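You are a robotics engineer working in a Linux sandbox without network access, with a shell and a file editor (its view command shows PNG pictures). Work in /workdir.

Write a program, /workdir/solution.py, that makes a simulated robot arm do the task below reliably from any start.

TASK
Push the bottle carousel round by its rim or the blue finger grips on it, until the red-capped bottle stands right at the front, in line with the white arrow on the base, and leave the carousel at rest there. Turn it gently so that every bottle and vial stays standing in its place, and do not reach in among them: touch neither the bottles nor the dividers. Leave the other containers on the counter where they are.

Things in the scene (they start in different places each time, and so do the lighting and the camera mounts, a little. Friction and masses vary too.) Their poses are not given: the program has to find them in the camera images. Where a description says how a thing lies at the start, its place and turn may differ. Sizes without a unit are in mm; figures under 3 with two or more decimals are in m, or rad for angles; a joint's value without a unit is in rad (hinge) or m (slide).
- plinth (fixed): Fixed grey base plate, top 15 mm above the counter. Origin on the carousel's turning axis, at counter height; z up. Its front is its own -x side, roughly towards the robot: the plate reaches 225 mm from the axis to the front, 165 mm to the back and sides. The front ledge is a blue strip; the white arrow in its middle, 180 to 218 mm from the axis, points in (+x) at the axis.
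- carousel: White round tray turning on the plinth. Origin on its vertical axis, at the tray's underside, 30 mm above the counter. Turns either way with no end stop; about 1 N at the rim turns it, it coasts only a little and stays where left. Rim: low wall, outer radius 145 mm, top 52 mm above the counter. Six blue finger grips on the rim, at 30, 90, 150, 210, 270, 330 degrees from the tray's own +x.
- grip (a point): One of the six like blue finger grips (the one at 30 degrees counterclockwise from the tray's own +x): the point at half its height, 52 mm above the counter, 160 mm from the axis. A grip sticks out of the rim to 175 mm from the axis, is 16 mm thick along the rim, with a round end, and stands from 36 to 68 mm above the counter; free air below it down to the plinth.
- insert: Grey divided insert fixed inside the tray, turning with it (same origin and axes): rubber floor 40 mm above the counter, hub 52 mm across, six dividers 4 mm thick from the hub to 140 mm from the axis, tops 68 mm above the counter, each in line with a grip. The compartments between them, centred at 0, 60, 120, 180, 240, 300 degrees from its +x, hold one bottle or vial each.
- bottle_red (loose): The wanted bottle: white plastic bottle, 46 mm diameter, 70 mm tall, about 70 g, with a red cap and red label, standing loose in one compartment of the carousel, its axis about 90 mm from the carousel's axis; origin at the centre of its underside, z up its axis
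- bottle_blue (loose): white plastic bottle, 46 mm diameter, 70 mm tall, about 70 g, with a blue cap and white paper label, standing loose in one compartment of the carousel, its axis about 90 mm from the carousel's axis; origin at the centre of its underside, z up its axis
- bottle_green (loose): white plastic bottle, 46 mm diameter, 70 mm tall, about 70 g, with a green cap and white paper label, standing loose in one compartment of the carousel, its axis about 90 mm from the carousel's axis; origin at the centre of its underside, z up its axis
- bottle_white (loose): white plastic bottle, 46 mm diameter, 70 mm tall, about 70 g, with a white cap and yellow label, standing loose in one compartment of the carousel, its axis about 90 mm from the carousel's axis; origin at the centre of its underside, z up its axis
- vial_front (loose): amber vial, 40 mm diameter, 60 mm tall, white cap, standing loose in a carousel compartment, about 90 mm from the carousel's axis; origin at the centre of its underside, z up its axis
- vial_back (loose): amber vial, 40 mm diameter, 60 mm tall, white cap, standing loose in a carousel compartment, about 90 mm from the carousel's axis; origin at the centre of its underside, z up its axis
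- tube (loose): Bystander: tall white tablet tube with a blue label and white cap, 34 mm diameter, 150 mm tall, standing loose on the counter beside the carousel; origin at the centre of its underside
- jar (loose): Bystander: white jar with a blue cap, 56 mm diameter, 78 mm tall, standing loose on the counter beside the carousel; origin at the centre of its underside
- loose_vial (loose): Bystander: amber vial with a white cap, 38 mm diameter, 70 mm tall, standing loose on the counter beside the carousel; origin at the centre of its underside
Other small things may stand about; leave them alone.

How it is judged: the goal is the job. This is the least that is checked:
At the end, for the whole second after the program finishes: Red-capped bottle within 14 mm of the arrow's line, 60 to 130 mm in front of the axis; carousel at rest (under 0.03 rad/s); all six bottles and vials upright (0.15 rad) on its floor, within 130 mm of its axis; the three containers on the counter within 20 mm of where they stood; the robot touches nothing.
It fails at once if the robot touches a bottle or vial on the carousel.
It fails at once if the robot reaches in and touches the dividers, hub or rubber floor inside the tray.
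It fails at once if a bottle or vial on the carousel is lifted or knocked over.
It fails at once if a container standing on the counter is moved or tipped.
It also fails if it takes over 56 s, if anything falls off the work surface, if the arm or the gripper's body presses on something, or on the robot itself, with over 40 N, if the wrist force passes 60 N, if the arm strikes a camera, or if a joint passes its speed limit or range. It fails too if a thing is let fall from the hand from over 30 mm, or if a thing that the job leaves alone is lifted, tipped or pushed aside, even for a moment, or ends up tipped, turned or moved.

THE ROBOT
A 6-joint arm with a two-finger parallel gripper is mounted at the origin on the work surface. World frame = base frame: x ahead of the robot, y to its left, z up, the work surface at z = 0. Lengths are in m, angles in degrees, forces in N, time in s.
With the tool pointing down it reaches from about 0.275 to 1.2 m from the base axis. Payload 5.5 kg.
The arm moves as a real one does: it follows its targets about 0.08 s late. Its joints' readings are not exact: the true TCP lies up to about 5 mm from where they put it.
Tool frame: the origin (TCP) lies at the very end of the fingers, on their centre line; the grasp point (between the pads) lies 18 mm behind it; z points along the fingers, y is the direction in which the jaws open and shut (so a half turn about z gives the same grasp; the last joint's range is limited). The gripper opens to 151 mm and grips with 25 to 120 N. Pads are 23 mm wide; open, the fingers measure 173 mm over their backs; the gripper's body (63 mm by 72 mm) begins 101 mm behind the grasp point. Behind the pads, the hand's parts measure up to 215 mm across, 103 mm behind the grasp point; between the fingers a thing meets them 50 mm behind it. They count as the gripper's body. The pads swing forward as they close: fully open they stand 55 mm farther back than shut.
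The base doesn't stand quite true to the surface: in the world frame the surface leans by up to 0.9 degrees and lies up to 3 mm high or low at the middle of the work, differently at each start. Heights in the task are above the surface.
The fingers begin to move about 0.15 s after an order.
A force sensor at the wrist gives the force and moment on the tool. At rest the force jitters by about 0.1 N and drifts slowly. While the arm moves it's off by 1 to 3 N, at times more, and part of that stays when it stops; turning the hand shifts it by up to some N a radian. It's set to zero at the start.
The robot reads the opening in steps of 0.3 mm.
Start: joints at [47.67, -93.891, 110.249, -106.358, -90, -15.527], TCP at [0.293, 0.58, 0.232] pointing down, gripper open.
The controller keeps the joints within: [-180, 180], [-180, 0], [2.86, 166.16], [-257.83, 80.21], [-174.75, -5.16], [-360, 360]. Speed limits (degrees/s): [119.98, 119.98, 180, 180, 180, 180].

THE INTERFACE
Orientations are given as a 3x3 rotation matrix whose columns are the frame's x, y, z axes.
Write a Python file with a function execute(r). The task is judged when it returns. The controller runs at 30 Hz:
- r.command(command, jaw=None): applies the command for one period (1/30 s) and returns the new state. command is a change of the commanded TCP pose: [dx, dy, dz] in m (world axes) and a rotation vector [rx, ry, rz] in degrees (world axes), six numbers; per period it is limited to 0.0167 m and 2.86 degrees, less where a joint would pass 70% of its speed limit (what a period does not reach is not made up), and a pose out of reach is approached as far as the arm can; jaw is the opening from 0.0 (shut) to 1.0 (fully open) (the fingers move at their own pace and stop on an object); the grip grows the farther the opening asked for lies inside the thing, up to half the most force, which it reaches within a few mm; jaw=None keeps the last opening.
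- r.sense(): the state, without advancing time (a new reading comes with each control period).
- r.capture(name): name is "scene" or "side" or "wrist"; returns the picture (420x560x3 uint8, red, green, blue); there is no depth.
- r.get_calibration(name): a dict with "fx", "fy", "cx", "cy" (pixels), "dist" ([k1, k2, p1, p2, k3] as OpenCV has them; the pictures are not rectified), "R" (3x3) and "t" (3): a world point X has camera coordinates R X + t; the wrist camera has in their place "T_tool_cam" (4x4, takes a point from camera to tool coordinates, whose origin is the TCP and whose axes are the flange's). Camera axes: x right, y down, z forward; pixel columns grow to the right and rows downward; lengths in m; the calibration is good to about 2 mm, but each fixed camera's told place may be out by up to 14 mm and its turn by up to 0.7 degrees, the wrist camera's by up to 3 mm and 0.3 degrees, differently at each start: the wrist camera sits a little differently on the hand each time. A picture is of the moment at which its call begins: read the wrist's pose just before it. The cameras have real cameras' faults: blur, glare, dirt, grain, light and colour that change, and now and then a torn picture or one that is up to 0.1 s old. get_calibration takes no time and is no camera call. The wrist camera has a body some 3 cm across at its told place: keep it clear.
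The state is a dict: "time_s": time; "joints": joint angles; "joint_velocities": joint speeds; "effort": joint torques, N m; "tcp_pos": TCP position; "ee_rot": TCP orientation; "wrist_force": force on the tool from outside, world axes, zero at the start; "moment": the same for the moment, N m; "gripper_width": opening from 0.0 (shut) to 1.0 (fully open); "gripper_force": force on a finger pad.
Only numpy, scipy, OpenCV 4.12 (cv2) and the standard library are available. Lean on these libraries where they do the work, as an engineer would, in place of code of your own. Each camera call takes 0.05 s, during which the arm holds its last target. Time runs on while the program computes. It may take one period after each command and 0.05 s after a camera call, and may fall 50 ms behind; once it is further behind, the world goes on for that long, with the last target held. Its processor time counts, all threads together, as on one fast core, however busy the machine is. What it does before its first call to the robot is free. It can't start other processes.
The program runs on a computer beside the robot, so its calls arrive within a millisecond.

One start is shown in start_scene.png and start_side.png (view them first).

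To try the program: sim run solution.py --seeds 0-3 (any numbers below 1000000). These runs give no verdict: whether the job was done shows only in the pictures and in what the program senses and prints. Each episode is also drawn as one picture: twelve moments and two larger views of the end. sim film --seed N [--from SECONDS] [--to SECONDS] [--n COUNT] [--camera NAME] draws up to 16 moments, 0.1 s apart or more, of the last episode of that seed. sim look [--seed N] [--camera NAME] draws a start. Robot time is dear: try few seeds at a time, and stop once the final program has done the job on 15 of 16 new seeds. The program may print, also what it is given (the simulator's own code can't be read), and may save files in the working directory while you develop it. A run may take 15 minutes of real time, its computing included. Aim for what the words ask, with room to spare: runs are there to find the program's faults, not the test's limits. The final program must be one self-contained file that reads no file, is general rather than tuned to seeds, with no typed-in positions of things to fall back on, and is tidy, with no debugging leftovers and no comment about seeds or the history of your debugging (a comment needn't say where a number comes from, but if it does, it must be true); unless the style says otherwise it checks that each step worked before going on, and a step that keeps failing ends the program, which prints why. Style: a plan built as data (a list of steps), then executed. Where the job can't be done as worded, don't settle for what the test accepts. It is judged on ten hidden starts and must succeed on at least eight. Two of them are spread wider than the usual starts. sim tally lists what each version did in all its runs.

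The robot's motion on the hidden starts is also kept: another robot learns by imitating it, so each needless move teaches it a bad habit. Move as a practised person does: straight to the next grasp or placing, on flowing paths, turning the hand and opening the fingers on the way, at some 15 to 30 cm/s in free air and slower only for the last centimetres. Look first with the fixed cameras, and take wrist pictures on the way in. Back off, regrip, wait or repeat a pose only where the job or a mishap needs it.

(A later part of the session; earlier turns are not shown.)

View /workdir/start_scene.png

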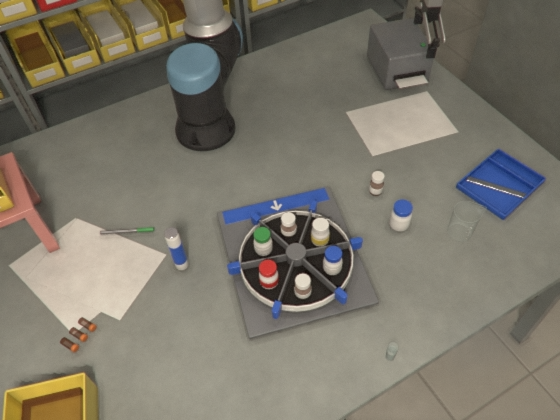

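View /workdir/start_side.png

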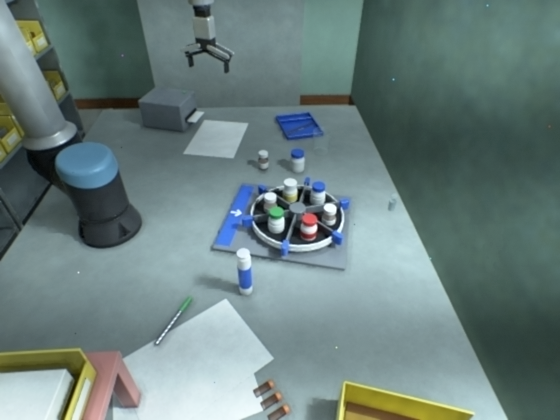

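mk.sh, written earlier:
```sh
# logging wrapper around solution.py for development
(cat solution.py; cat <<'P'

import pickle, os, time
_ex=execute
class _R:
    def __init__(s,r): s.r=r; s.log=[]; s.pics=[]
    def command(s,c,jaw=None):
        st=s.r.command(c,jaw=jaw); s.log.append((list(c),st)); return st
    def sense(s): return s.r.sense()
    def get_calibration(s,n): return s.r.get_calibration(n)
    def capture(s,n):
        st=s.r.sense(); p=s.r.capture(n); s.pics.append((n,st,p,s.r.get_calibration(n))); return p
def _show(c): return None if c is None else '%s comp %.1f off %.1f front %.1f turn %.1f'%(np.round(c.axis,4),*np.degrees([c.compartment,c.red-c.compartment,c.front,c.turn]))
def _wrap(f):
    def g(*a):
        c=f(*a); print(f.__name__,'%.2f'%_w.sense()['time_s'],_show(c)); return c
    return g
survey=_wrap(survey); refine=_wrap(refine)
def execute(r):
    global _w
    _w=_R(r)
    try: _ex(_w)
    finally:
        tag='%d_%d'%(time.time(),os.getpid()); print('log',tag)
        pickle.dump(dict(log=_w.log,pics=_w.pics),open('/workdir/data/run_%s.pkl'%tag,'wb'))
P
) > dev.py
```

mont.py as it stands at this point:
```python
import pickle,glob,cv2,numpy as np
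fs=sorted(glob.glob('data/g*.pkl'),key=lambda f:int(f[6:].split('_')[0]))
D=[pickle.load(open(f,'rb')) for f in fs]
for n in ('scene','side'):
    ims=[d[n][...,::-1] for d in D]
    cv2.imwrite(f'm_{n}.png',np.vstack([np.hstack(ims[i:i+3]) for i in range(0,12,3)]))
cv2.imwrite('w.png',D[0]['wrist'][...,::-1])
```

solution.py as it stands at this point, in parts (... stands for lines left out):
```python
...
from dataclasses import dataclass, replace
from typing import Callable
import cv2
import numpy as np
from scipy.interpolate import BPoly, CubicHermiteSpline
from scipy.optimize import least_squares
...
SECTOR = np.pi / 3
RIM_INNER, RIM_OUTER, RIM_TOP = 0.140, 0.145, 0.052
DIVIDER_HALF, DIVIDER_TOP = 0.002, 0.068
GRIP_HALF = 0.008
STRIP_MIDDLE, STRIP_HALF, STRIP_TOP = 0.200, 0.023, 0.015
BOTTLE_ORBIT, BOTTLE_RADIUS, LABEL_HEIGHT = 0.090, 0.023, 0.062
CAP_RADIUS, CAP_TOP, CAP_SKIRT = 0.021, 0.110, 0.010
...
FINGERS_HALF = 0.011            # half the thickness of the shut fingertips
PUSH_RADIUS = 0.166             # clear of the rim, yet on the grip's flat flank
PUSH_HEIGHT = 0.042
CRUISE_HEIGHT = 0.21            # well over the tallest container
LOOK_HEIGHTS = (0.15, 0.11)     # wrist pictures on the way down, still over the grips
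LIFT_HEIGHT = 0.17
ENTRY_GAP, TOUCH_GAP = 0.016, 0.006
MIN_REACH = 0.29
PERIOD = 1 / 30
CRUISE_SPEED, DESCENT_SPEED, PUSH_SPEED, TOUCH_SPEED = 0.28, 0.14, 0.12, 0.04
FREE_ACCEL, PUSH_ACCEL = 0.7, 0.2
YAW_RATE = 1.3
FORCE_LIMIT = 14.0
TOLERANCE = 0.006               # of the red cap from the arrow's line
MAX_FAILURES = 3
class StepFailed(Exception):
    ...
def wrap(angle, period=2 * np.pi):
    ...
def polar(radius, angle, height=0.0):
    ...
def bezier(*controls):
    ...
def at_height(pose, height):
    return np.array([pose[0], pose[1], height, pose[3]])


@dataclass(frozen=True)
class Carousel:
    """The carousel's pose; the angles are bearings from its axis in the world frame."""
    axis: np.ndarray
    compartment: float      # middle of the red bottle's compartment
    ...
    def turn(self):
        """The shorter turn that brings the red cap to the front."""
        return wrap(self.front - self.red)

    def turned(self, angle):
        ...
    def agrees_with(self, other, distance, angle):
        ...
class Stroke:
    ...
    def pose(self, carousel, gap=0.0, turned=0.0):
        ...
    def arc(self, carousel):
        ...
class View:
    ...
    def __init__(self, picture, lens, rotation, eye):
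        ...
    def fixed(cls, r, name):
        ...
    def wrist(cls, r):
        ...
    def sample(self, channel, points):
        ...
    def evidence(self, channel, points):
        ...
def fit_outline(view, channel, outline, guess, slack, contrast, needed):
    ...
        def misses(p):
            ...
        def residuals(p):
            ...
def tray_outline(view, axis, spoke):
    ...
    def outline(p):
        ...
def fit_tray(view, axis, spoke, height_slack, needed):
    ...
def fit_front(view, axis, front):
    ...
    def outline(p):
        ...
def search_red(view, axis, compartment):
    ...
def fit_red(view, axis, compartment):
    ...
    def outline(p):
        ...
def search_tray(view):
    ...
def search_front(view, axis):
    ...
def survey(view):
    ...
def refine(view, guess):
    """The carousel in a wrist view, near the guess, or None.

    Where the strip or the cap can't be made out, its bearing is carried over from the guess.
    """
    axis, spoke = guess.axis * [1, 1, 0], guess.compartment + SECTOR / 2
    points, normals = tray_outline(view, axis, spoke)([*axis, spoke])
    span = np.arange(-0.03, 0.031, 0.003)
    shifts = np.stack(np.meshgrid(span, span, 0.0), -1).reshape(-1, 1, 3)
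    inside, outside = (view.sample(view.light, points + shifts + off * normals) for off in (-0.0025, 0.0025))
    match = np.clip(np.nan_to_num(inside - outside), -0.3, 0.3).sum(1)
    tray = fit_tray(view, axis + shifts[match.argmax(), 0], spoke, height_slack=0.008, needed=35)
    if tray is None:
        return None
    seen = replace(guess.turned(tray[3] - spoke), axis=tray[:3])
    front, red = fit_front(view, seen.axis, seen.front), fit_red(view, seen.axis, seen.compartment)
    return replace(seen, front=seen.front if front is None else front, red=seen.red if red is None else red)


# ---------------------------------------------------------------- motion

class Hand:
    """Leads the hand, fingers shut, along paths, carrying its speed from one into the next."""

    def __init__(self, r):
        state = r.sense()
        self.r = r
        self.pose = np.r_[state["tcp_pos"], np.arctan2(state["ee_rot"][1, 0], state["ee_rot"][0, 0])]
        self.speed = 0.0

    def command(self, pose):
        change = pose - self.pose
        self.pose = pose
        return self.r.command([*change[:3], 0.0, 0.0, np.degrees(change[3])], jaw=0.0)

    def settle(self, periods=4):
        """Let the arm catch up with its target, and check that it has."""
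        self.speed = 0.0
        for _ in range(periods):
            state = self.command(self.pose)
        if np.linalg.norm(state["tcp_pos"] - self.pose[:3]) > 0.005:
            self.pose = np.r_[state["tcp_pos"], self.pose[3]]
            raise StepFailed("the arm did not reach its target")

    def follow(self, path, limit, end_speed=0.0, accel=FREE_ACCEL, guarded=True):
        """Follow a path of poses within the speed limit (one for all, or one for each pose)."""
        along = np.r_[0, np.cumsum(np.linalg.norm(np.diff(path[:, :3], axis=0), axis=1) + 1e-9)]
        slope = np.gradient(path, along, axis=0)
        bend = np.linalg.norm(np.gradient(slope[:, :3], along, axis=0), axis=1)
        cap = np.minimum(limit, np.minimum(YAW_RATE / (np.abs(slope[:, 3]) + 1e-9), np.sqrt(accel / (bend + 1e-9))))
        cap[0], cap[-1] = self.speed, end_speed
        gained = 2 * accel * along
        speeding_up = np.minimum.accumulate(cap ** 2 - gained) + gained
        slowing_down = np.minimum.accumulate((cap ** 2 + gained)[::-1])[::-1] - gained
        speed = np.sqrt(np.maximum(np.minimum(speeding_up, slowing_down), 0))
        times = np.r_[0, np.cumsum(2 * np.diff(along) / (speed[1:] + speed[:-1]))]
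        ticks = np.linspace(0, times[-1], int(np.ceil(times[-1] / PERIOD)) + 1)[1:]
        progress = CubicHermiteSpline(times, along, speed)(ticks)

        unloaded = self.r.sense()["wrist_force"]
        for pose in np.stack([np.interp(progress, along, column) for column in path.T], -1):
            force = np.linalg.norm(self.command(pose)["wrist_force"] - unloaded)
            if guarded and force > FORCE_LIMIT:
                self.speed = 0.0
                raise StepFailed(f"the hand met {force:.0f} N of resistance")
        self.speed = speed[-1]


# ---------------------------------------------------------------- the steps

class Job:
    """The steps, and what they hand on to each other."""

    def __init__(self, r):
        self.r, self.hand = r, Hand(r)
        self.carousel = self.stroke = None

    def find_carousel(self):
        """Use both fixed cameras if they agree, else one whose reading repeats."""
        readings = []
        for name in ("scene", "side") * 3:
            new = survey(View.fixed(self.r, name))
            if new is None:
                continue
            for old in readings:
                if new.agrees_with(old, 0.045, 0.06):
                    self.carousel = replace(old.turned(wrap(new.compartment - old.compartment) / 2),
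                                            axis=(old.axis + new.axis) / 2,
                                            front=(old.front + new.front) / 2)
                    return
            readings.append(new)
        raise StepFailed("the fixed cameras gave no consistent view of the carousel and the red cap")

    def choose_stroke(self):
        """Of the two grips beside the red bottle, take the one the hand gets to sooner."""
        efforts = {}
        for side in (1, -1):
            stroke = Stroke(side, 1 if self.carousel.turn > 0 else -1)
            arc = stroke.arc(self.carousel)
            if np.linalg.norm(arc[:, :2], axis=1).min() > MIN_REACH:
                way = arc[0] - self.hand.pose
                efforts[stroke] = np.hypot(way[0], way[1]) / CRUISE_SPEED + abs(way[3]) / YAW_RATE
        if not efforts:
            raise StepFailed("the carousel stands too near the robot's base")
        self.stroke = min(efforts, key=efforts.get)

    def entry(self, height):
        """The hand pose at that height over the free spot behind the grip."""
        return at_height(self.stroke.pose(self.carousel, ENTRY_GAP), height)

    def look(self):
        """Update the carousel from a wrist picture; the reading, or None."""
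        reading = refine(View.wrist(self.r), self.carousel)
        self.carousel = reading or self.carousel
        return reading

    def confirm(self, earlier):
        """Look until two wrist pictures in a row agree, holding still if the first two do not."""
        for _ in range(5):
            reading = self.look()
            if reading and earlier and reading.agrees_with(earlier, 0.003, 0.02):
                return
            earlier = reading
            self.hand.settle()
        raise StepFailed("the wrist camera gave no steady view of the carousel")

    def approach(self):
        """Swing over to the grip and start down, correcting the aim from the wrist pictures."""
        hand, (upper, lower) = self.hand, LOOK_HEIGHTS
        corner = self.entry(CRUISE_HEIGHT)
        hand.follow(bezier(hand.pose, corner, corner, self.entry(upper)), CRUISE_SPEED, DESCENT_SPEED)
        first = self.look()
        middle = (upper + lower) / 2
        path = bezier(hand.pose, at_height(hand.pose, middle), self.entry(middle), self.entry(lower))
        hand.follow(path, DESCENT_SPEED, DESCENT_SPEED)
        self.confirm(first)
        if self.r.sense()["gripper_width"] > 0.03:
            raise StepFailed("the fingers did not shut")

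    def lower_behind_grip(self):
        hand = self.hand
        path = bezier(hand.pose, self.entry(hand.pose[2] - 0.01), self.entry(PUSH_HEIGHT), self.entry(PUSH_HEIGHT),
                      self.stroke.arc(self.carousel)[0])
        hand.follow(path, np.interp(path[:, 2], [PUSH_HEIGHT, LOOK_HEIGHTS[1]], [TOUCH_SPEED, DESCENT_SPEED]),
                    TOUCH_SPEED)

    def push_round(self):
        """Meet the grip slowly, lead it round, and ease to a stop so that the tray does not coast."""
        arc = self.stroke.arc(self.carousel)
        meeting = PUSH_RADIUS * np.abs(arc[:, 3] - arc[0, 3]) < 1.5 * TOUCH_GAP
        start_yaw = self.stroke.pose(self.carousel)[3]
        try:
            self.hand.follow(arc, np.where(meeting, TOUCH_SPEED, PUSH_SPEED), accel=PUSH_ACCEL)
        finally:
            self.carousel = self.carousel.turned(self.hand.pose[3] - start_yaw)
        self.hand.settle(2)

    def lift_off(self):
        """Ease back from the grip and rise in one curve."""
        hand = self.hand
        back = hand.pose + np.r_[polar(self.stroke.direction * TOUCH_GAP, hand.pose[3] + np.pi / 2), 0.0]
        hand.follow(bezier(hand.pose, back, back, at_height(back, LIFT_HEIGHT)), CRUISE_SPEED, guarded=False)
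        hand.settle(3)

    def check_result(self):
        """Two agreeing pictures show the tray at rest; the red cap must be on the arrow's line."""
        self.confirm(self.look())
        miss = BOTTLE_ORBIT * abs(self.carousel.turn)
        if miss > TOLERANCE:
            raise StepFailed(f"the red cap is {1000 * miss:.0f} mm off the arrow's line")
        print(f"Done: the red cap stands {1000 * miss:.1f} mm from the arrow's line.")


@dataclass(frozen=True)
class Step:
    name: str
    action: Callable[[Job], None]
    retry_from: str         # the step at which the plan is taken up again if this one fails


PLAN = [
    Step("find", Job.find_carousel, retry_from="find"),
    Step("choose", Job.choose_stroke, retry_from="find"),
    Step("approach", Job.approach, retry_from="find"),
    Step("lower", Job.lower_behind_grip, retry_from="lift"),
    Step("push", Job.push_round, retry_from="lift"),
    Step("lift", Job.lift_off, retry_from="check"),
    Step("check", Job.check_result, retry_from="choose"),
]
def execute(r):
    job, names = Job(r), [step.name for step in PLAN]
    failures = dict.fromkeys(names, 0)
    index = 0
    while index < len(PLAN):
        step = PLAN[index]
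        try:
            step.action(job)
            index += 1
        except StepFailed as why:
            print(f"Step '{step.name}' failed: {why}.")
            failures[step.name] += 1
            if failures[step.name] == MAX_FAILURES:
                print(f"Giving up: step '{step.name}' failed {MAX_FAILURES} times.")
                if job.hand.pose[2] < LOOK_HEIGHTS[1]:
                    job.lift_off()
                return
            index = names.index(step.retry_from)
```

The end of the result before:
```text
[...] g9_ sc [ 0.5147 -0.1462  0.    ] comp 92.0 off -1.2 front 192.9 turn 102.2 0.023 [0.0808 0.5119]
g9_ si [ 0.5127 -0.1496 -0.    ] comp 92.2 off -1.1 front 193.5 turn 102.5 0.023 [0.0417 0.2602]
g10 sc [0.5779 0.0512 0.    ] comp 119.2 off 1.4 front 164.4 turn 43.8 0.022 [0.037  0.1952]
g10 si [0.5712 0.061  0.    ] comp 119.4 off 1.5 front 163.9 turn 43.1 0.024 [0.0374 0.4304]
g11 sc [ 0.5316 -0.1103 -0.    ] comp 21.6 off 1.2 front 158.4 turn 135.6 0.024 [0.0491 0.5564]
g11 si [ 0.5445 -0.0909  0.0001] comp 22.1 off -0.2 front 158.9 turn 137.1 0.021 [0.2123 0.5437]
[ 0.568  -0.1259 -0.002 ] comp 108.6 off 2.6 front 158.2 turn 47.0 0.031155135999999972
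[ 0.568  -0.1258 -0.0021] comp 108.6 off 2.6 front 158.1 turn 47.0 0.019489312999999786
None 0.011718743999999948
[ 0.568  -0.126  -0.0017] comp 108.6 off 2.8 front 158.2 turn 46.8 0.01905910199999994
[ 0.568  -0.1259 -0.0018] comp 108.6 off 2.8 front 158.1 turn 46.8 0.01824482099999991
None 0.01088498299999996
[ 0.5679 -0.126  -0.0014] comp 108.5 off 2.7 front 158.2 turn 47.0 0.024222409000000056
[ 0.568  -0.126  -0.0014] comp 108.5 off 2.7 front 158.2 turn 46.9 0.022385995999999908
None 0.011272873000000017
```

```bash
cd /workdir; python3 - <<'E'
s=open('solution.py').read()
s=s.replace("np.arange(-0.03, 0.031, 0.003)","0.003 * np.arange(-12, 13)")
s=s.replace('''        """The shorter turn that brings the red cap to the front."""
        return wrap(self.front - self.red)''','''        """The turn that brings the red cap to the front."""
        return self.front - self.red''')
s=s.replace("# middle of the red bottle's compartment","# middle of the red bottle's compartment, within half a turn of the front")
open('solution.py','w').write(s)
E
sh mk.sh; sim run dev.py --seeds 0-1
```

```text
seed 0: ran (8.37 s)
  peaks (forces smoothed over 0.04 s; joint_speed as a share of its limit): {'wrist_N': 2.77, 'joint_speed': 0.33}
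  printed:
    survey 0.05 [ 0.553  -0.1176  0.    ] comp 108.3 off 2.8 front 158.0 turn 46.9
    survey 0.10 [ 0.5667 -0.1246  0.    ] comp 108.3 off 3.4 front 157.0 turn 45.4
    refine 2.75 [ 0.5678 -0.126  -0.0014] comp 108.7 off 2.6 front 158.2 turn 46.9
    refine 3.10 [ 0.5678 -0.126  -0.0012] comp 108.7 off 2.8 front 158.3 turn 46.8
    refine 7.02 [ 0.5669 -0.1253 -0.0027] comp 155.9 off 3.2 front 158.2 turn -0.9
    refine 7.07 [ 0.567  -0.1254 -0.0027] comp 155.9 off 3.1 front 158.2 turn -0.9
    Done: the red cap stands 1.4 mm from the arrow's line.
    log 1799222998_4570
seed 1: ran (10.83 s)
  peaks (forces smoothed over 0.04 s; joint_speed as a share of its limit): {'wrist_N': 2.7, 'joint_speed': 0.3}
  printed:
    survey 0.05 [ 0.54   -0.0186  0.    ] comp 316.5 off -2.6 front 201.1 turn -112.8
    survey 0.10 [ 0.5343 -0.0297 -0.    ] comp 315.8 off -4.4 front 200.7 turn -110.6
    refine 3.55 [ 0.5246 -0.0222 -0.004 ] comp 316.8 off -2.9 front 200.9 turn -112.9
    refine 3.93 [ 0.5249 -0.0221 -0.0041] comp 316.7 off -2.6 front 200.9 turn -113.2
    refine 9.48 [ 0.5275 -0.017  -0.0045] comp 204.7 off -3.0 front 200.9 turn -0.8
    refine 9.53 [ 0.5275 -0.017  -0.0043] comp 204.7 off -3.1 front 200.9 turn -0.7
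    Done: the red cap stands 1.2 mm from the arrow's line.
    log 1799223000_4569
seed 0 drawn, picture: /workdir/pics/film_15_0.png
seed 1 drawn, picture: /workdir/pics/film_15_1.png
2 run
```

View /workdir/pics/film_15_1.png

```bash
cd /workdir; cat > plot.py <<'E'
import pickle,sys,cv2,numpy as np,glob
fs=sorted(glob.glob('data/run_*.pkl'))[-int(sys.argv[1]):]
rows=[]
for f in fs:
    d=pickle.load(open(f,'rb'))
    t=np.array([s['time_s'] for _,s in d['log']]);P=np.array([s['tcp_pos'] for _,s in d['log']]);F=np.array([s['wrist_force'] for _,s in d['log']]);W=np.array([s['gripper_width'] for _,s in d['log']])
    v=np.linalg.norm(np.diff(P,axis=0),axis=1)/np.diff(t)
    im=np.full((420,1120,3),255,'u1')
    for y in (0,.1,.2,.3): cv2.line(im,(0,int(410-y*1200)),(1120,int(410-y*1200)),(200,200,200))
    for y,c in((np.r_[0,v],(0,0,255)),(P[:,2],(255,0,0)),(np.linalg.norm(F,axis=1)/30,(0,150,0)),(W*.3,(0,0,0))):
        cv2.polylines(im,[np.c_[t*90,410-y*1200].astype('i4')],False,c)
    rows.append(np.hstack([im,d['pics'][-1][2][...,::-1]]))
cv2.imwrite('r.png',np.vstack(rows))
E
python3 plot.py 2; sim film --seed 1 --from 3.6 --to 9.6 --n 12 --camera side
```

View /workdir/r.png

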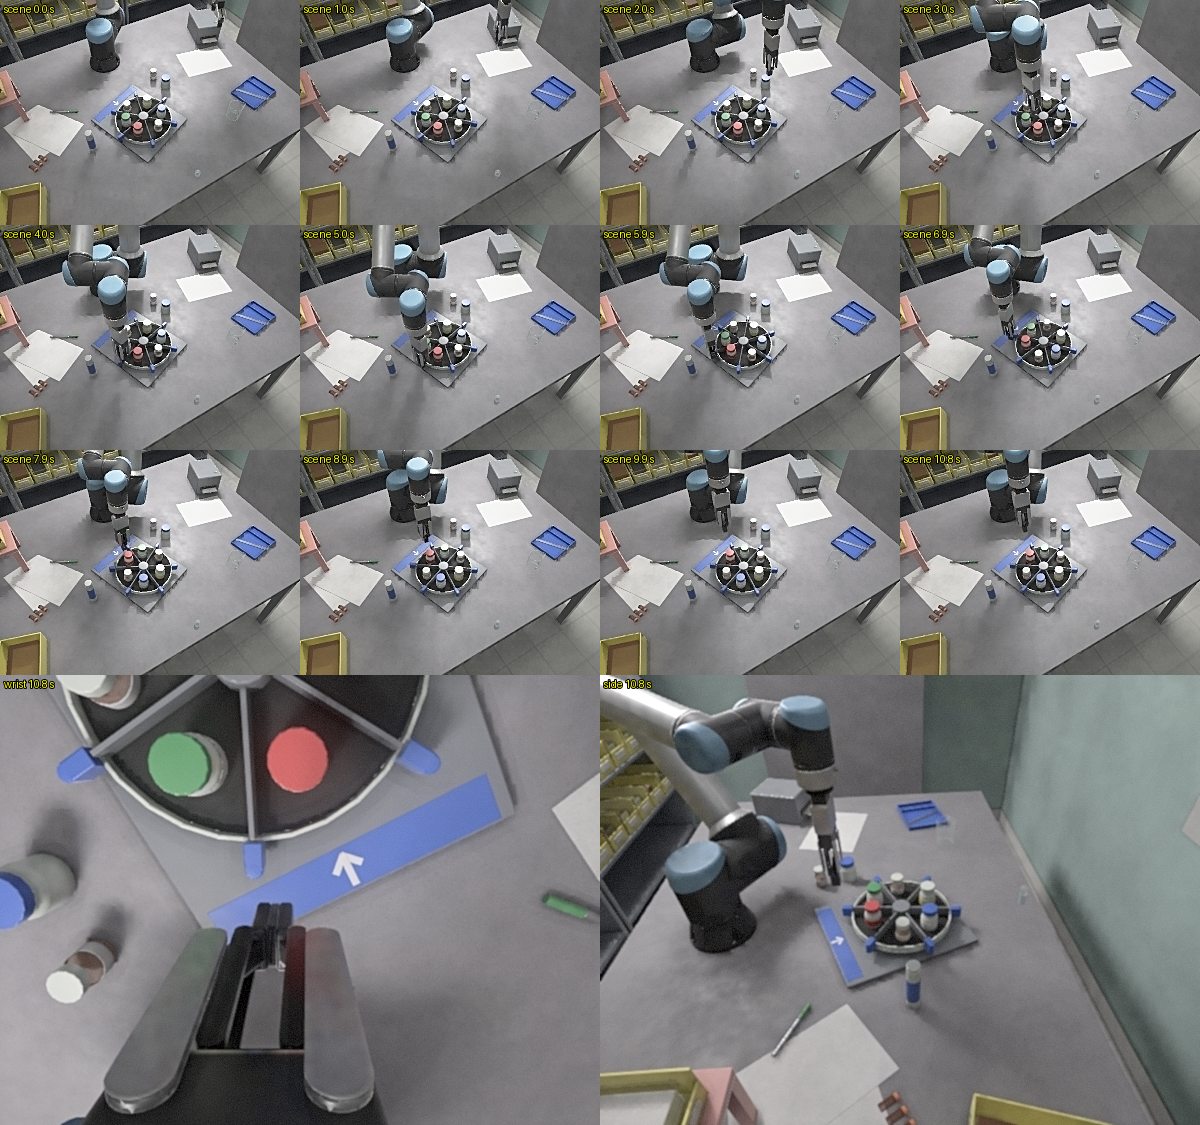

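```text
picture: /workdir/pics/part_0_1.png
```

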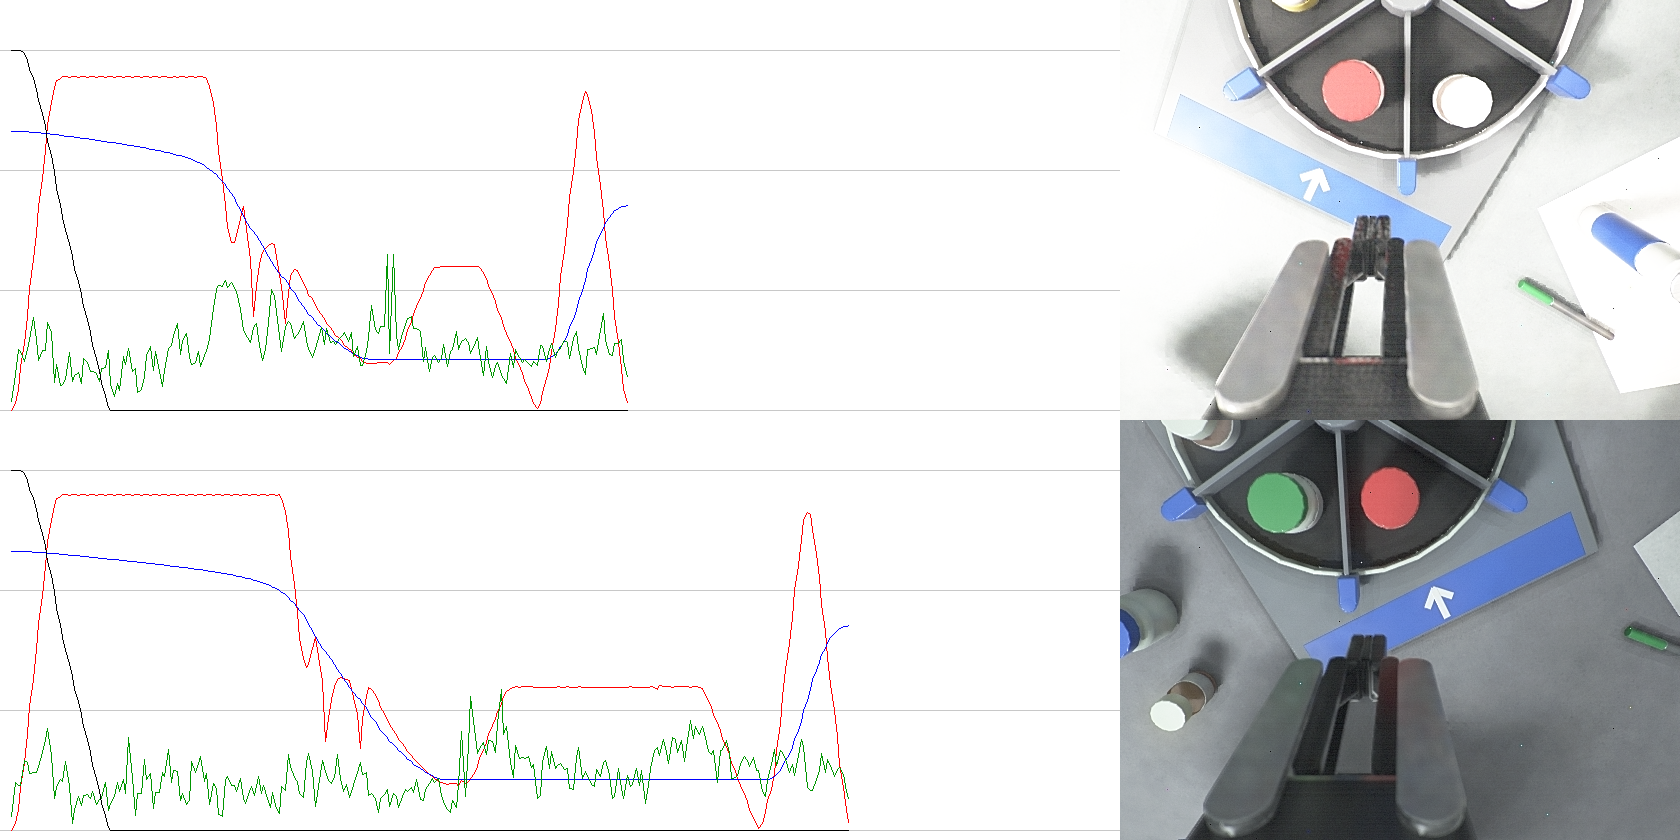

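View /workdir/pics/part_0_1.png

```bash
cd /workdir; cat > by.py <<'E'
from solution import *
import pickle,glob
fs=sorted(glob.glob('data/g*.pkl'))
for f in fs:
    d=pickle.load(open(f,'rb'));c=d['scene_cal']; v=View(d['scene'],c,c['R'],-c['R'].T@c['t']); k=survey(v)
    out=[]
    for z,angs in((.074,np.arange(-120,-50,1.)),(.06,np.arange(50,120,1.))):
        rr=np.arange(.2,.4,.003); P=k.axis+polar(rr[:,None],k.front+np.radians(angs),z)
        b=cv2.GaussianBlur(v.evidence(v.blue,P),(0,0),4); i,j=np.unravel_index(b.argmax(),b.shape); out+=[round(rr[i],3),angs[j]]
    print('jar r,ang; tube r,ang',*out)
E
python3 by.py
(cat dev.py; cat <<'P'
_arc=Stroke.arc; _n=[0]
_push=Job.push_round
def _bad(job):
    _n[0]+=1
    if _n[0]==1:
        job.carousel=replace(job.carousel,front=job.carousel.front+0.15*job.stroke.direction)
        _push(job); job.carousel=replace(job.carousel,front=job.carousel.front-0.15*job.stroke.direction)
    else: _push(job)
PLAN[4]=Step("push",_bad,"lift")
P
) > inj.py; sim run inj.py --seeds 11; python3 plot.py 1
```

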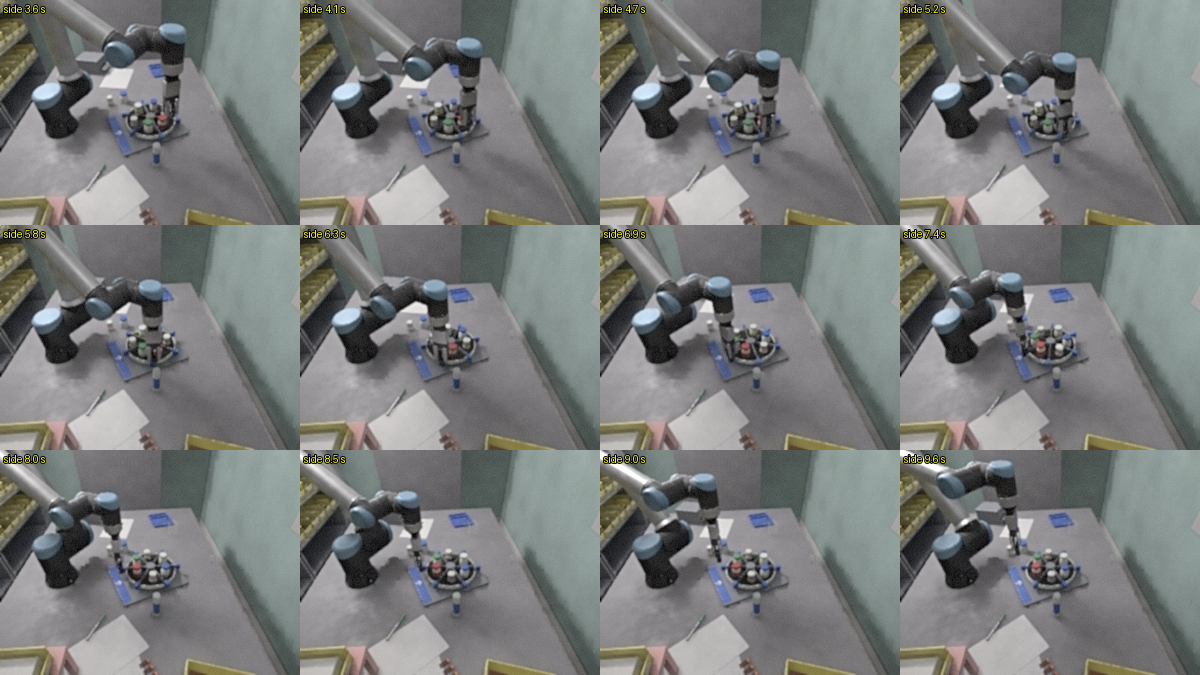

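```text
jar r,ang; tube r,ang 0.299 -80.0 0.302 72.0
jar r,ang; tube r,ang 0.308 -77.0 0.314 70.0
jar r,ang; tube r,ang 0.29 -80.0 0.308 71.0
jar r,ang; tube r,ang 0.287 -77.0 0.287 73.0
jar r,ang; tube r,ang 0.299 -80.0 0.296 74.0
jar r,ang; tube r,ang 0.287 -78.0 0.296 69.0
jar r,ang; tube r,ang 0.398 -84.0 0.296 69.0
jar r,ang; tube r,ang 0.296 -80.0 0.299 71.0
jar r,ang; tube r,ang 0.398 -103.0 0.311 69.0
jar r,ang; tube r,ang 0.293 -79.0 0.305 74.0
jar r,ang; tube r,ang 0.275 -79.0 0.311 68.0
jar r,ang; tube r,ang 0.296 -74.0 0.317 70.0
seed 11: ran (15.47 s)
  peaks (forces smoothed over 0.04 s; joint_speed as a share of its limit): {'wrist_N': 2.84, 'joint_speed': 0.33}
  printed:
    survey 0.05 [ 0.5316 -0.1103 -0.    ] comp 21.6 off 1.2 front 158.4 turn 135.6
    survey 0.10 [ 5.445e-01 -9.090e-02  1.000e-04] comp 22.1 off -0.2 front 158.9 turn 137.1
    refine 3.18 [ 0.5382 -0.0981 -0.0075] comp 21.6 off 1.0 front 158.7 turn 136.1
    refine 3.53 [ 0.5384 -0.0981 -0.0071] comp 21.6 off 0.9 front 158.7 turn 136.2
    refine 9.85 [ 0.5367 -0.1008 -0.0091] comp 166.3 off 0.5 front 158.4 turn -8.4
    refine 9.90 [ 0.5368 -0.1009 -0.0091] comp 166.3 off 0.5 front 158.4 turn -8.4
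    Step 'check' failed: the red cap is 13 mm off the arrow's line.
    refine 10.85 [ 0.5364 -0.1004 -0.0092] comp 166.3 off 0.7 front 158.4 turn -8.6
    refine 11.20 [ 0.5366 -0.0999 -0.009 ] comp 166.3 off 0.9 front 158.3 turn -8.9
    refine 14.12 [ 0.5362 -0.1003 -0.0096] comp 158.0 off 0.6 front 158.4 turn -0.3
    refine 14.17 [ 0.5362 -0.1003 -0.0095] comp 158.0 off 0.6 front 158.4 turn -0.3
    Done: the red cap stands 0.4 mm from the arrow's line.
    log 1799223062_7017
seed 11 drawn, picture: /workdir/pics/film_16_11.png
1 run
```

```bash
cd /workdir; python3 - <<'E'
s=open('solution.py').read()
def rep(a,b):
    global s
    assert s.count(a)==1,a
    s=s.replace(a,b)
rep('''                self.speed = 0.0
                raise StepFailed(f"the hand met {force:.0f} N of resistance")
        self.speed = speed[-1]
''','''                raise StepFailed(f"the hand met {force:.0f} N of resistance")
        self.speed = speed[-1]

    def get_clear(self):
        """After a mishap, rise straight up if the hand is low."""
        self.speed = 0.0
        if self.pose[2] < LIFT_HEIGHT - 0.01:
            self.follow(bezier(self.pose, at_height(self.pose, LIFT_HEIGHT)), DESCENT_SPEED, guarded=False)
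''')
rep('''CRUISE_SPEED, guarded=False)
        hand.settle(3)''','''CRUISE_SPEED)
        hand.settle(3)''')
rep('"""Two agreeing pictures show the tray at rest; the red cap must be on the arrow\'s line."""','"""Two agreeing wrist pictures must put the red cap on the arrow\'s line."""')
rep('''Job.lower_behind_grip, retry_from="lift")''','''Job.lower_behind_grip, retry_from="check")''')
rep('''Job.push_round, retry_from="lift")''','''Job.push_round, retry_from="check")''')
rep('''            failures[step.name] += 1
''','''            job.hand.get_clear()
            failures[step.name] += 1
''')
rep('''                if job.hand.pose[2] < LOOK_HEIGHTS[1]:
                    job.lift_off()
''','')
rep('''    def lower_behind_grip(self):
''','''    def lower_behind_grip(self):
        """Come down beside the grip and curve into the start of the push."""
''')
open('solution.py','w').write(s)
E
cat > arrow.py <<'E'
from solution import *
import pickle,glob
for f in sorted(glob.glob('data/run_*.pkl')):
    d=pickle.load(open(f,'rb')); n,s,p,c=d['pics'][0]; k=survey(View(p,c,c['R'],-c['R'].T@c['t'])); k=k.turned(k.turn)
    n,s,p,c=d['pics'][-1];T=c['T_tool_cam']; v=View(p,c,(s['ee_rot']@T[:3,:3]).T,s['tcp_pos']+s['ee_rot']@T[:3,3]); k=refine(v,k)
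    y=np.arange(-.025,.0251,.0005); P=k.axis+polar(np.arange(.183,.216,.001)[:,None],k.front,STRIP_TOP)+polar(y,k.front+np.pi/2)
    b=v.sample(v.blue,P); m=b<(np.percentile(b,5)+np.percentile(b,90))/2
    print('arrow centre off fitted line, mm: %.2f'%(1e3*(m*y).sum()/m.sum()))
E
python3 arrow.py; sim run solution.py --seeds 100-103
```

```text
arrow centre off fitted line, mm: -0.79
arrow centre off fitted line, mm: -0.65
arrow centre off fitted line, mm: 0.76
seed 100: ran (11.37 s)
  peaks (forces smoothed over 0.04 s; joint_speed as a share of its limit): {'wrist_N': 2.69, 'joint_speed': 0.35}
  printed:
    Done: the red cap stands 0.9 mm from the arrow's line.
seed 101: ran (10.2 s)
  peaks (forces smoothed over 0.04 s; joint_speed as a share of its limit): {'wrist_N': 2.78, 'joint_speed': 0.35}
  printed:
    Done: the red cap stands 0.1 mm from the arrow's line.
seed 102: ran (10.07 s)
  peaks (forces smoothed over 0.04 s; joint_speed as a share of its limit): {'wrist_N': 2.85, 'joint_speed': 0.33}
  printed:
    Done: the red cap stands 3.4 mm from the arrow's line.
seed 103: ran (9.78 s)
  peaks (forces smoothed over 0.04 s; joint_speed as a share of its limit): {'wrist_N': 2.69, 'joint_speed': 0.31}
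  printed:
    Done: the red cap stands 1.2 mm from the arrow's line.
seed 100 drawn, picture: /workdir/pics/film_20_100.png
seed 101 drawn, picture: /workdir/pics/film_20_101.png
seed 102 drawn, picture: /workdir/pics/film_20_102.png
seed 103 drawn, picture: /workdir/pics/film_20_103.png
4 run
```

```bash
cd /workdir; sim run solution.py --seeds 104-109 | grep -v drawn; sim run solution.py --seeds 110-115 | grep -v drawn; sim tally; python3 - <<'E'
import cv2,glob,numpy as np
ims=[]
for s in range(100,116):
    im=cv2.imread(glob.glob(f'pics/film_*_{s}.png')[0])[675:]
    im=np.hstack([im[:300,:600],cv2.resize(im[130:380,750:1100],(420,300))]); cv2.putText(im,str(s),(5,290),0,1,(0,255,255),2); ims.append(cv2.resize(im,None,fx=.85,fy=.85))
cv2.imwrite('r.png',np.vstack([np.hstack(ims[i:i+2]) for i in range(0,16,2)]))
E
```

View /workdir/r.png

```text
seed 104: ran (10.47 s)
  peaks (forces smoothed over 0.04 s; joint_speed as a share of its limit): {'wrist_N': 2.78, 'joint_speed': 0.33}
  printed:
    Done: the red cap stands 1.0 mm from the arrow's line.
seed 105: ran (8.13 s)
  peaks (forces smoothed over 0.04 s; joint_speed as a share of its limit): {'wrist_N': 2.86, 'joint_speed': 0.32}
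  printed:
    Done: the red cap stands 3.3 mm from the arrow's line.
seed 106: ran (10.83 s)
  peaks (forces smoothed over 0.04 s; joint_speed as a share of its limit): {'wrist_N': 2.67, 'joint_speed': 0.32}
  printed:
    Done: the red cap stands 1.3 mm from the arrow's line.
seed 107: ran (9.57 s)
  peaks (forces smoothed over 0.04 s; joint_speed as a share of its limit): {'wrist_N': 2.77, 'joint_speed': 0.33}
  printed:
    Done: the red cap stands 0.9 mm from the arrow's line.
seed 108: ran (8.2 s)
  peaks (forces smoothed over 0.04 s; joint_speed as a share of its limit): {'wrist_N': 2.79, 'joint_speed': 0.32}
  printed:
    Done: the red cap stands 0.2 mm from the arrow's line.
seed 109: ran (8.67 s)
  peaks (forces smoothed over 0.04 s; joint_speed as a share of its limit): {'wrist_N': 2.82, 'joint_speed': 0.36}
  printed:
    Done: the red cap stands 0.9 mm from the arrow's line.
6 run
seed 110: ran (9.7 s)
  peaks (forces smoothed over 0.04 s; joint_speed as a share of its limit): {'wrist_N': 2.84, 'joint_speed': 0.32}
  printed:
    Done: the red cap stands 0.0 mm from the arrow's line.
seed 111: ran (9.77 s)
  peaks (forces smoothed over 0.04 s; joint_speed as a share of its limit): {'wrist_N': 2.78, 'joint_speed': 0.32}
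  printed:
    Done: the red cap stands 1.7 mm from the arrow's line.
seed 112: ran (10.73 s)
  peaks (forces smoothed over 0.04 s; joint_speed as a share of its limit): {'wrist_N': 2.87, 'joint_speed': 0.34}
  printed:
    Done: the red cap stands 0.7 mm from the arrow's line.
seed 113: ran (8.67 s)
  peaks (forces smoothed over 0.04 s; joint_speed as a share of its limit): {'wrist_N': 2.86, 'joint_speed': 0.33}
  printed:
    Done: the red cap stands 3.9 mm from the arrow's line.
seed 114: ran (9.27 s)
  peaks (forces smoothed over 0.04 s; joint_speed as a share of its limit): {'wrist_N': 2.74, 'joint_speed': 0.37}
  printed:
    Done: the red cap stands 0.8 mm from the arrow's line.
seed 115: ran (8.63 s)
  peaks (forces smoothed over 0.04 s; joint_speed as a share of its limit): {'wrist_N': 2.83, 'joint_speed': 0.35}
  printed:
    Done: the red cap stands 2.6 mm from the arrow's line.
6 run
version 1, grab.py: 12 runs, on seeds 0-11; peak wrist force 0 N, highest fall 0 mm, largest shift of a thing to be left alone 0 mm
version 2, probe.py: 1 runs, on seeds 0; peak wrist force 1 N, highest fall 0 mm, largest shift of a thing to be left alone 0 mm
version 3, dev.py: 2 runs, on seeds 0-1; peak wrist force 3 N, highest fall 0 mm, largest shift of a thing to be left alone 0 mm
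version 4, inj.py: 1 runs, on seeds 11; peak wrist force 3 N, highest fall 0 mm, largest shift of a thing to be left alone 0 mm
version 5, solution.py as it stands: 16 runs, on seeds 100-115; peak wrist force 3 N, highest fall 0 mm, largest shift of a thing to be left alone 0 mm
```

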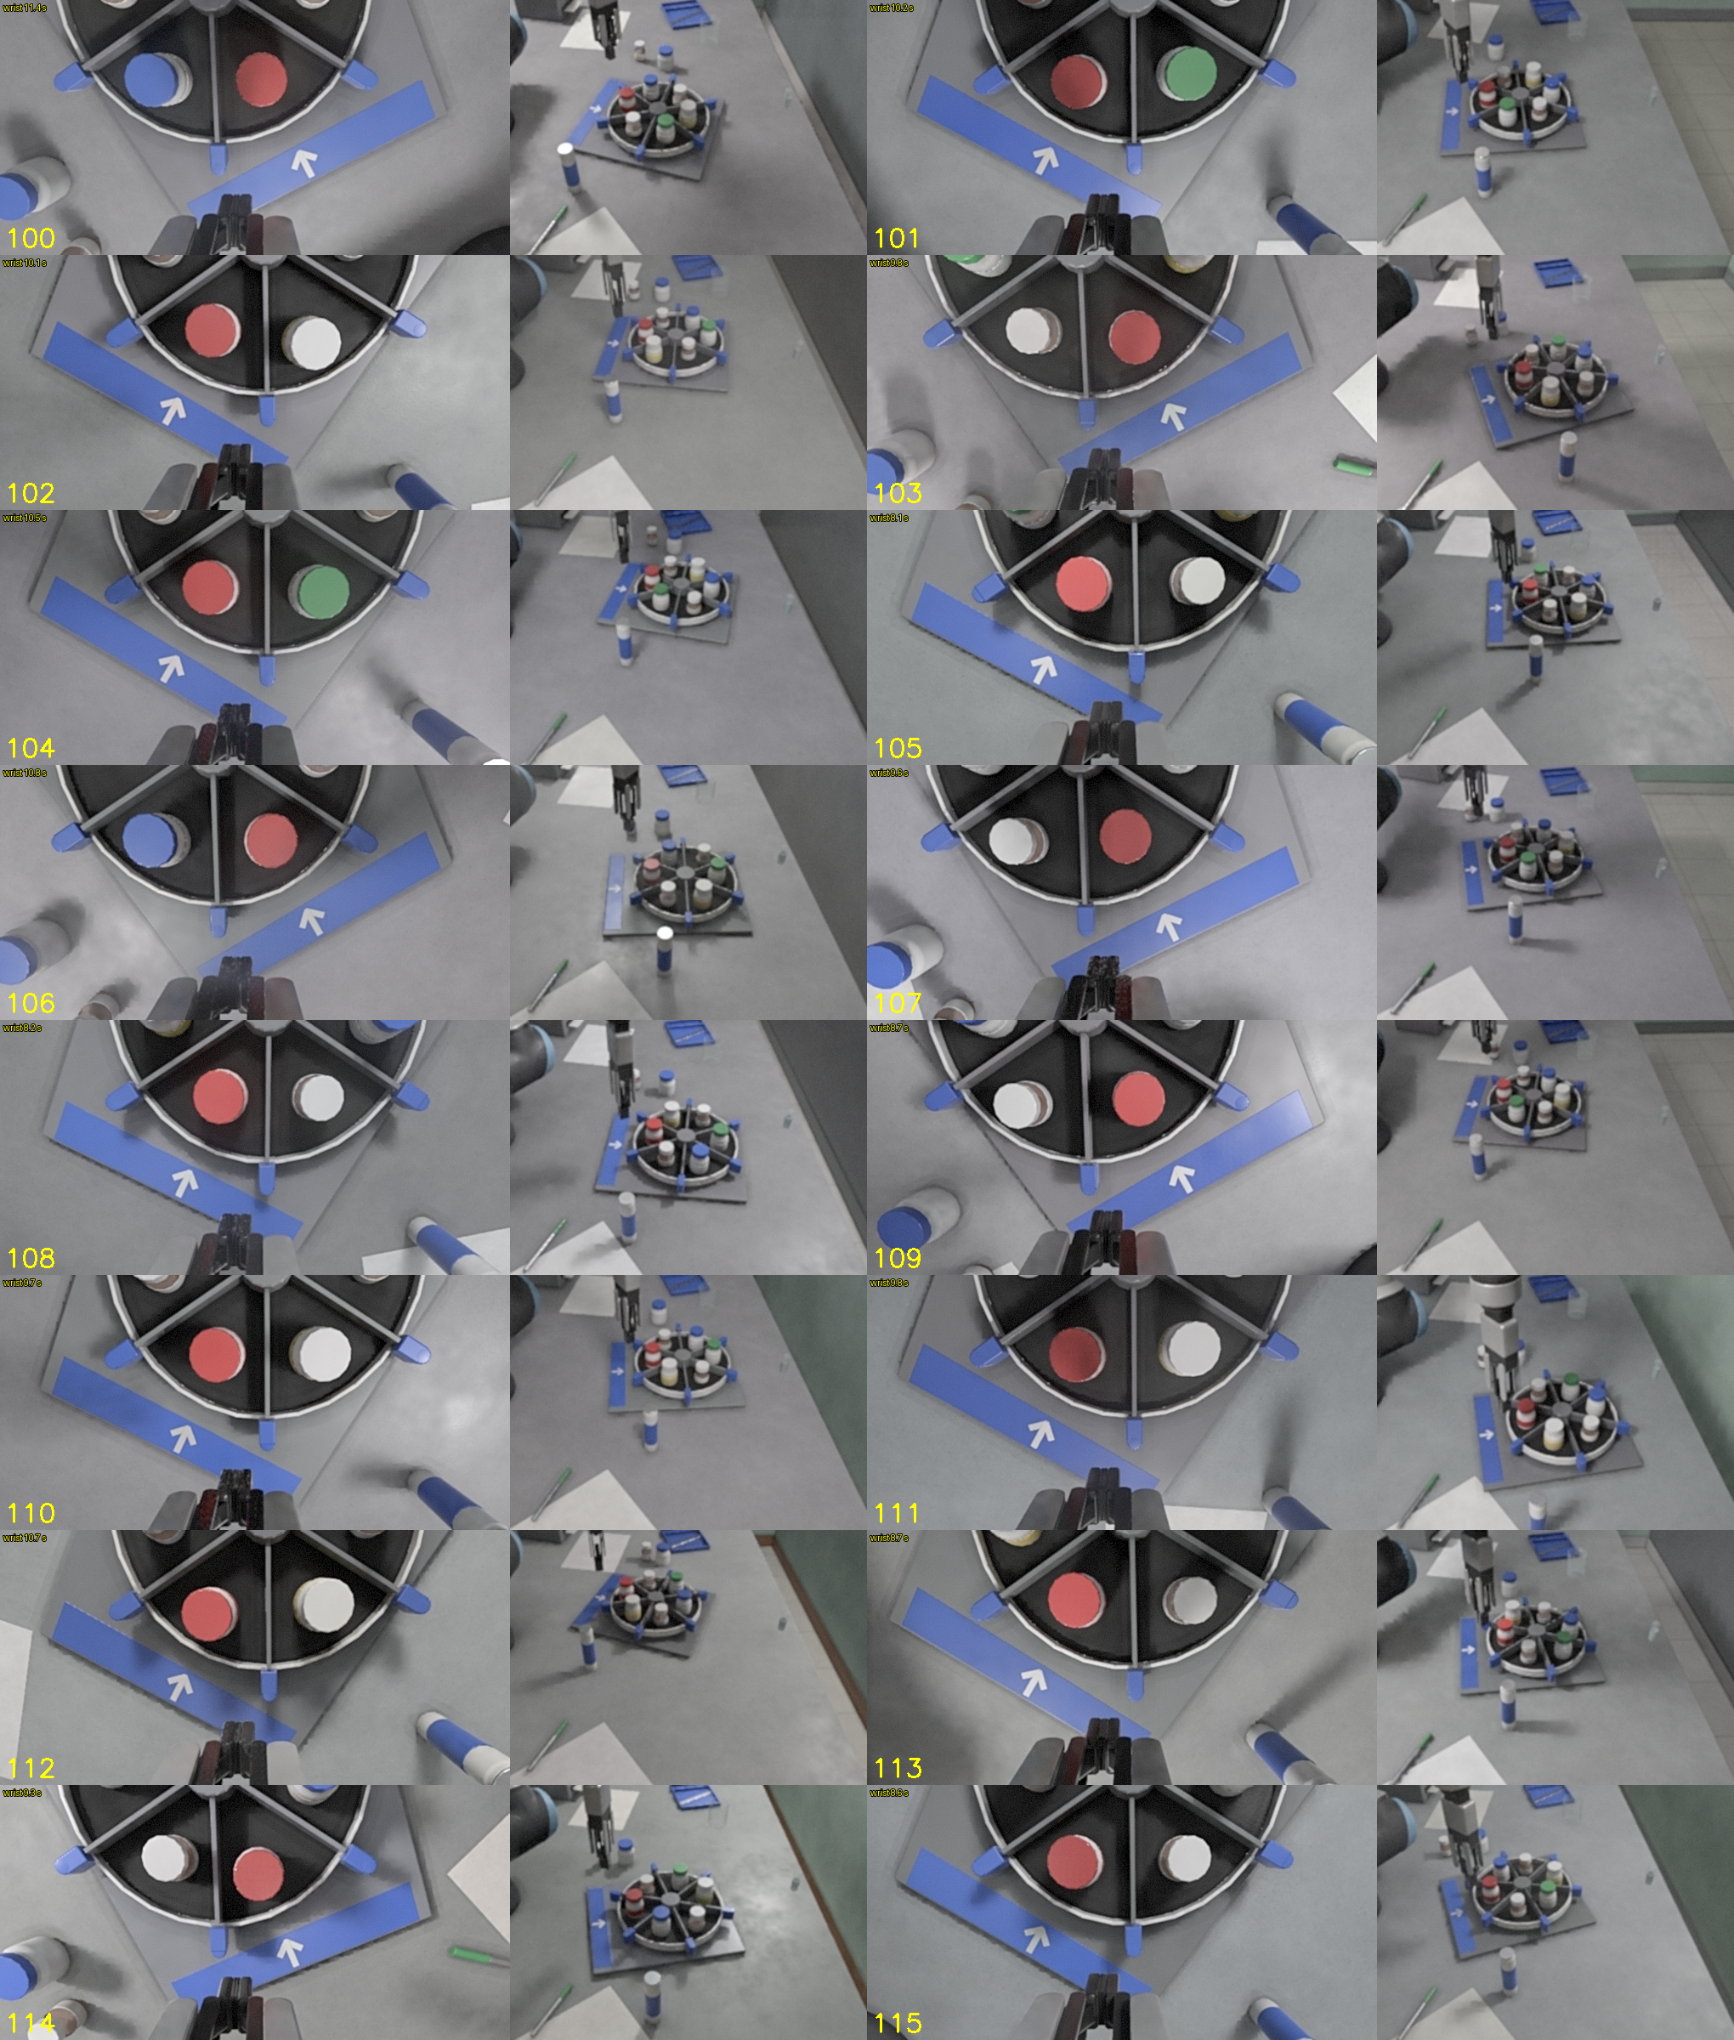

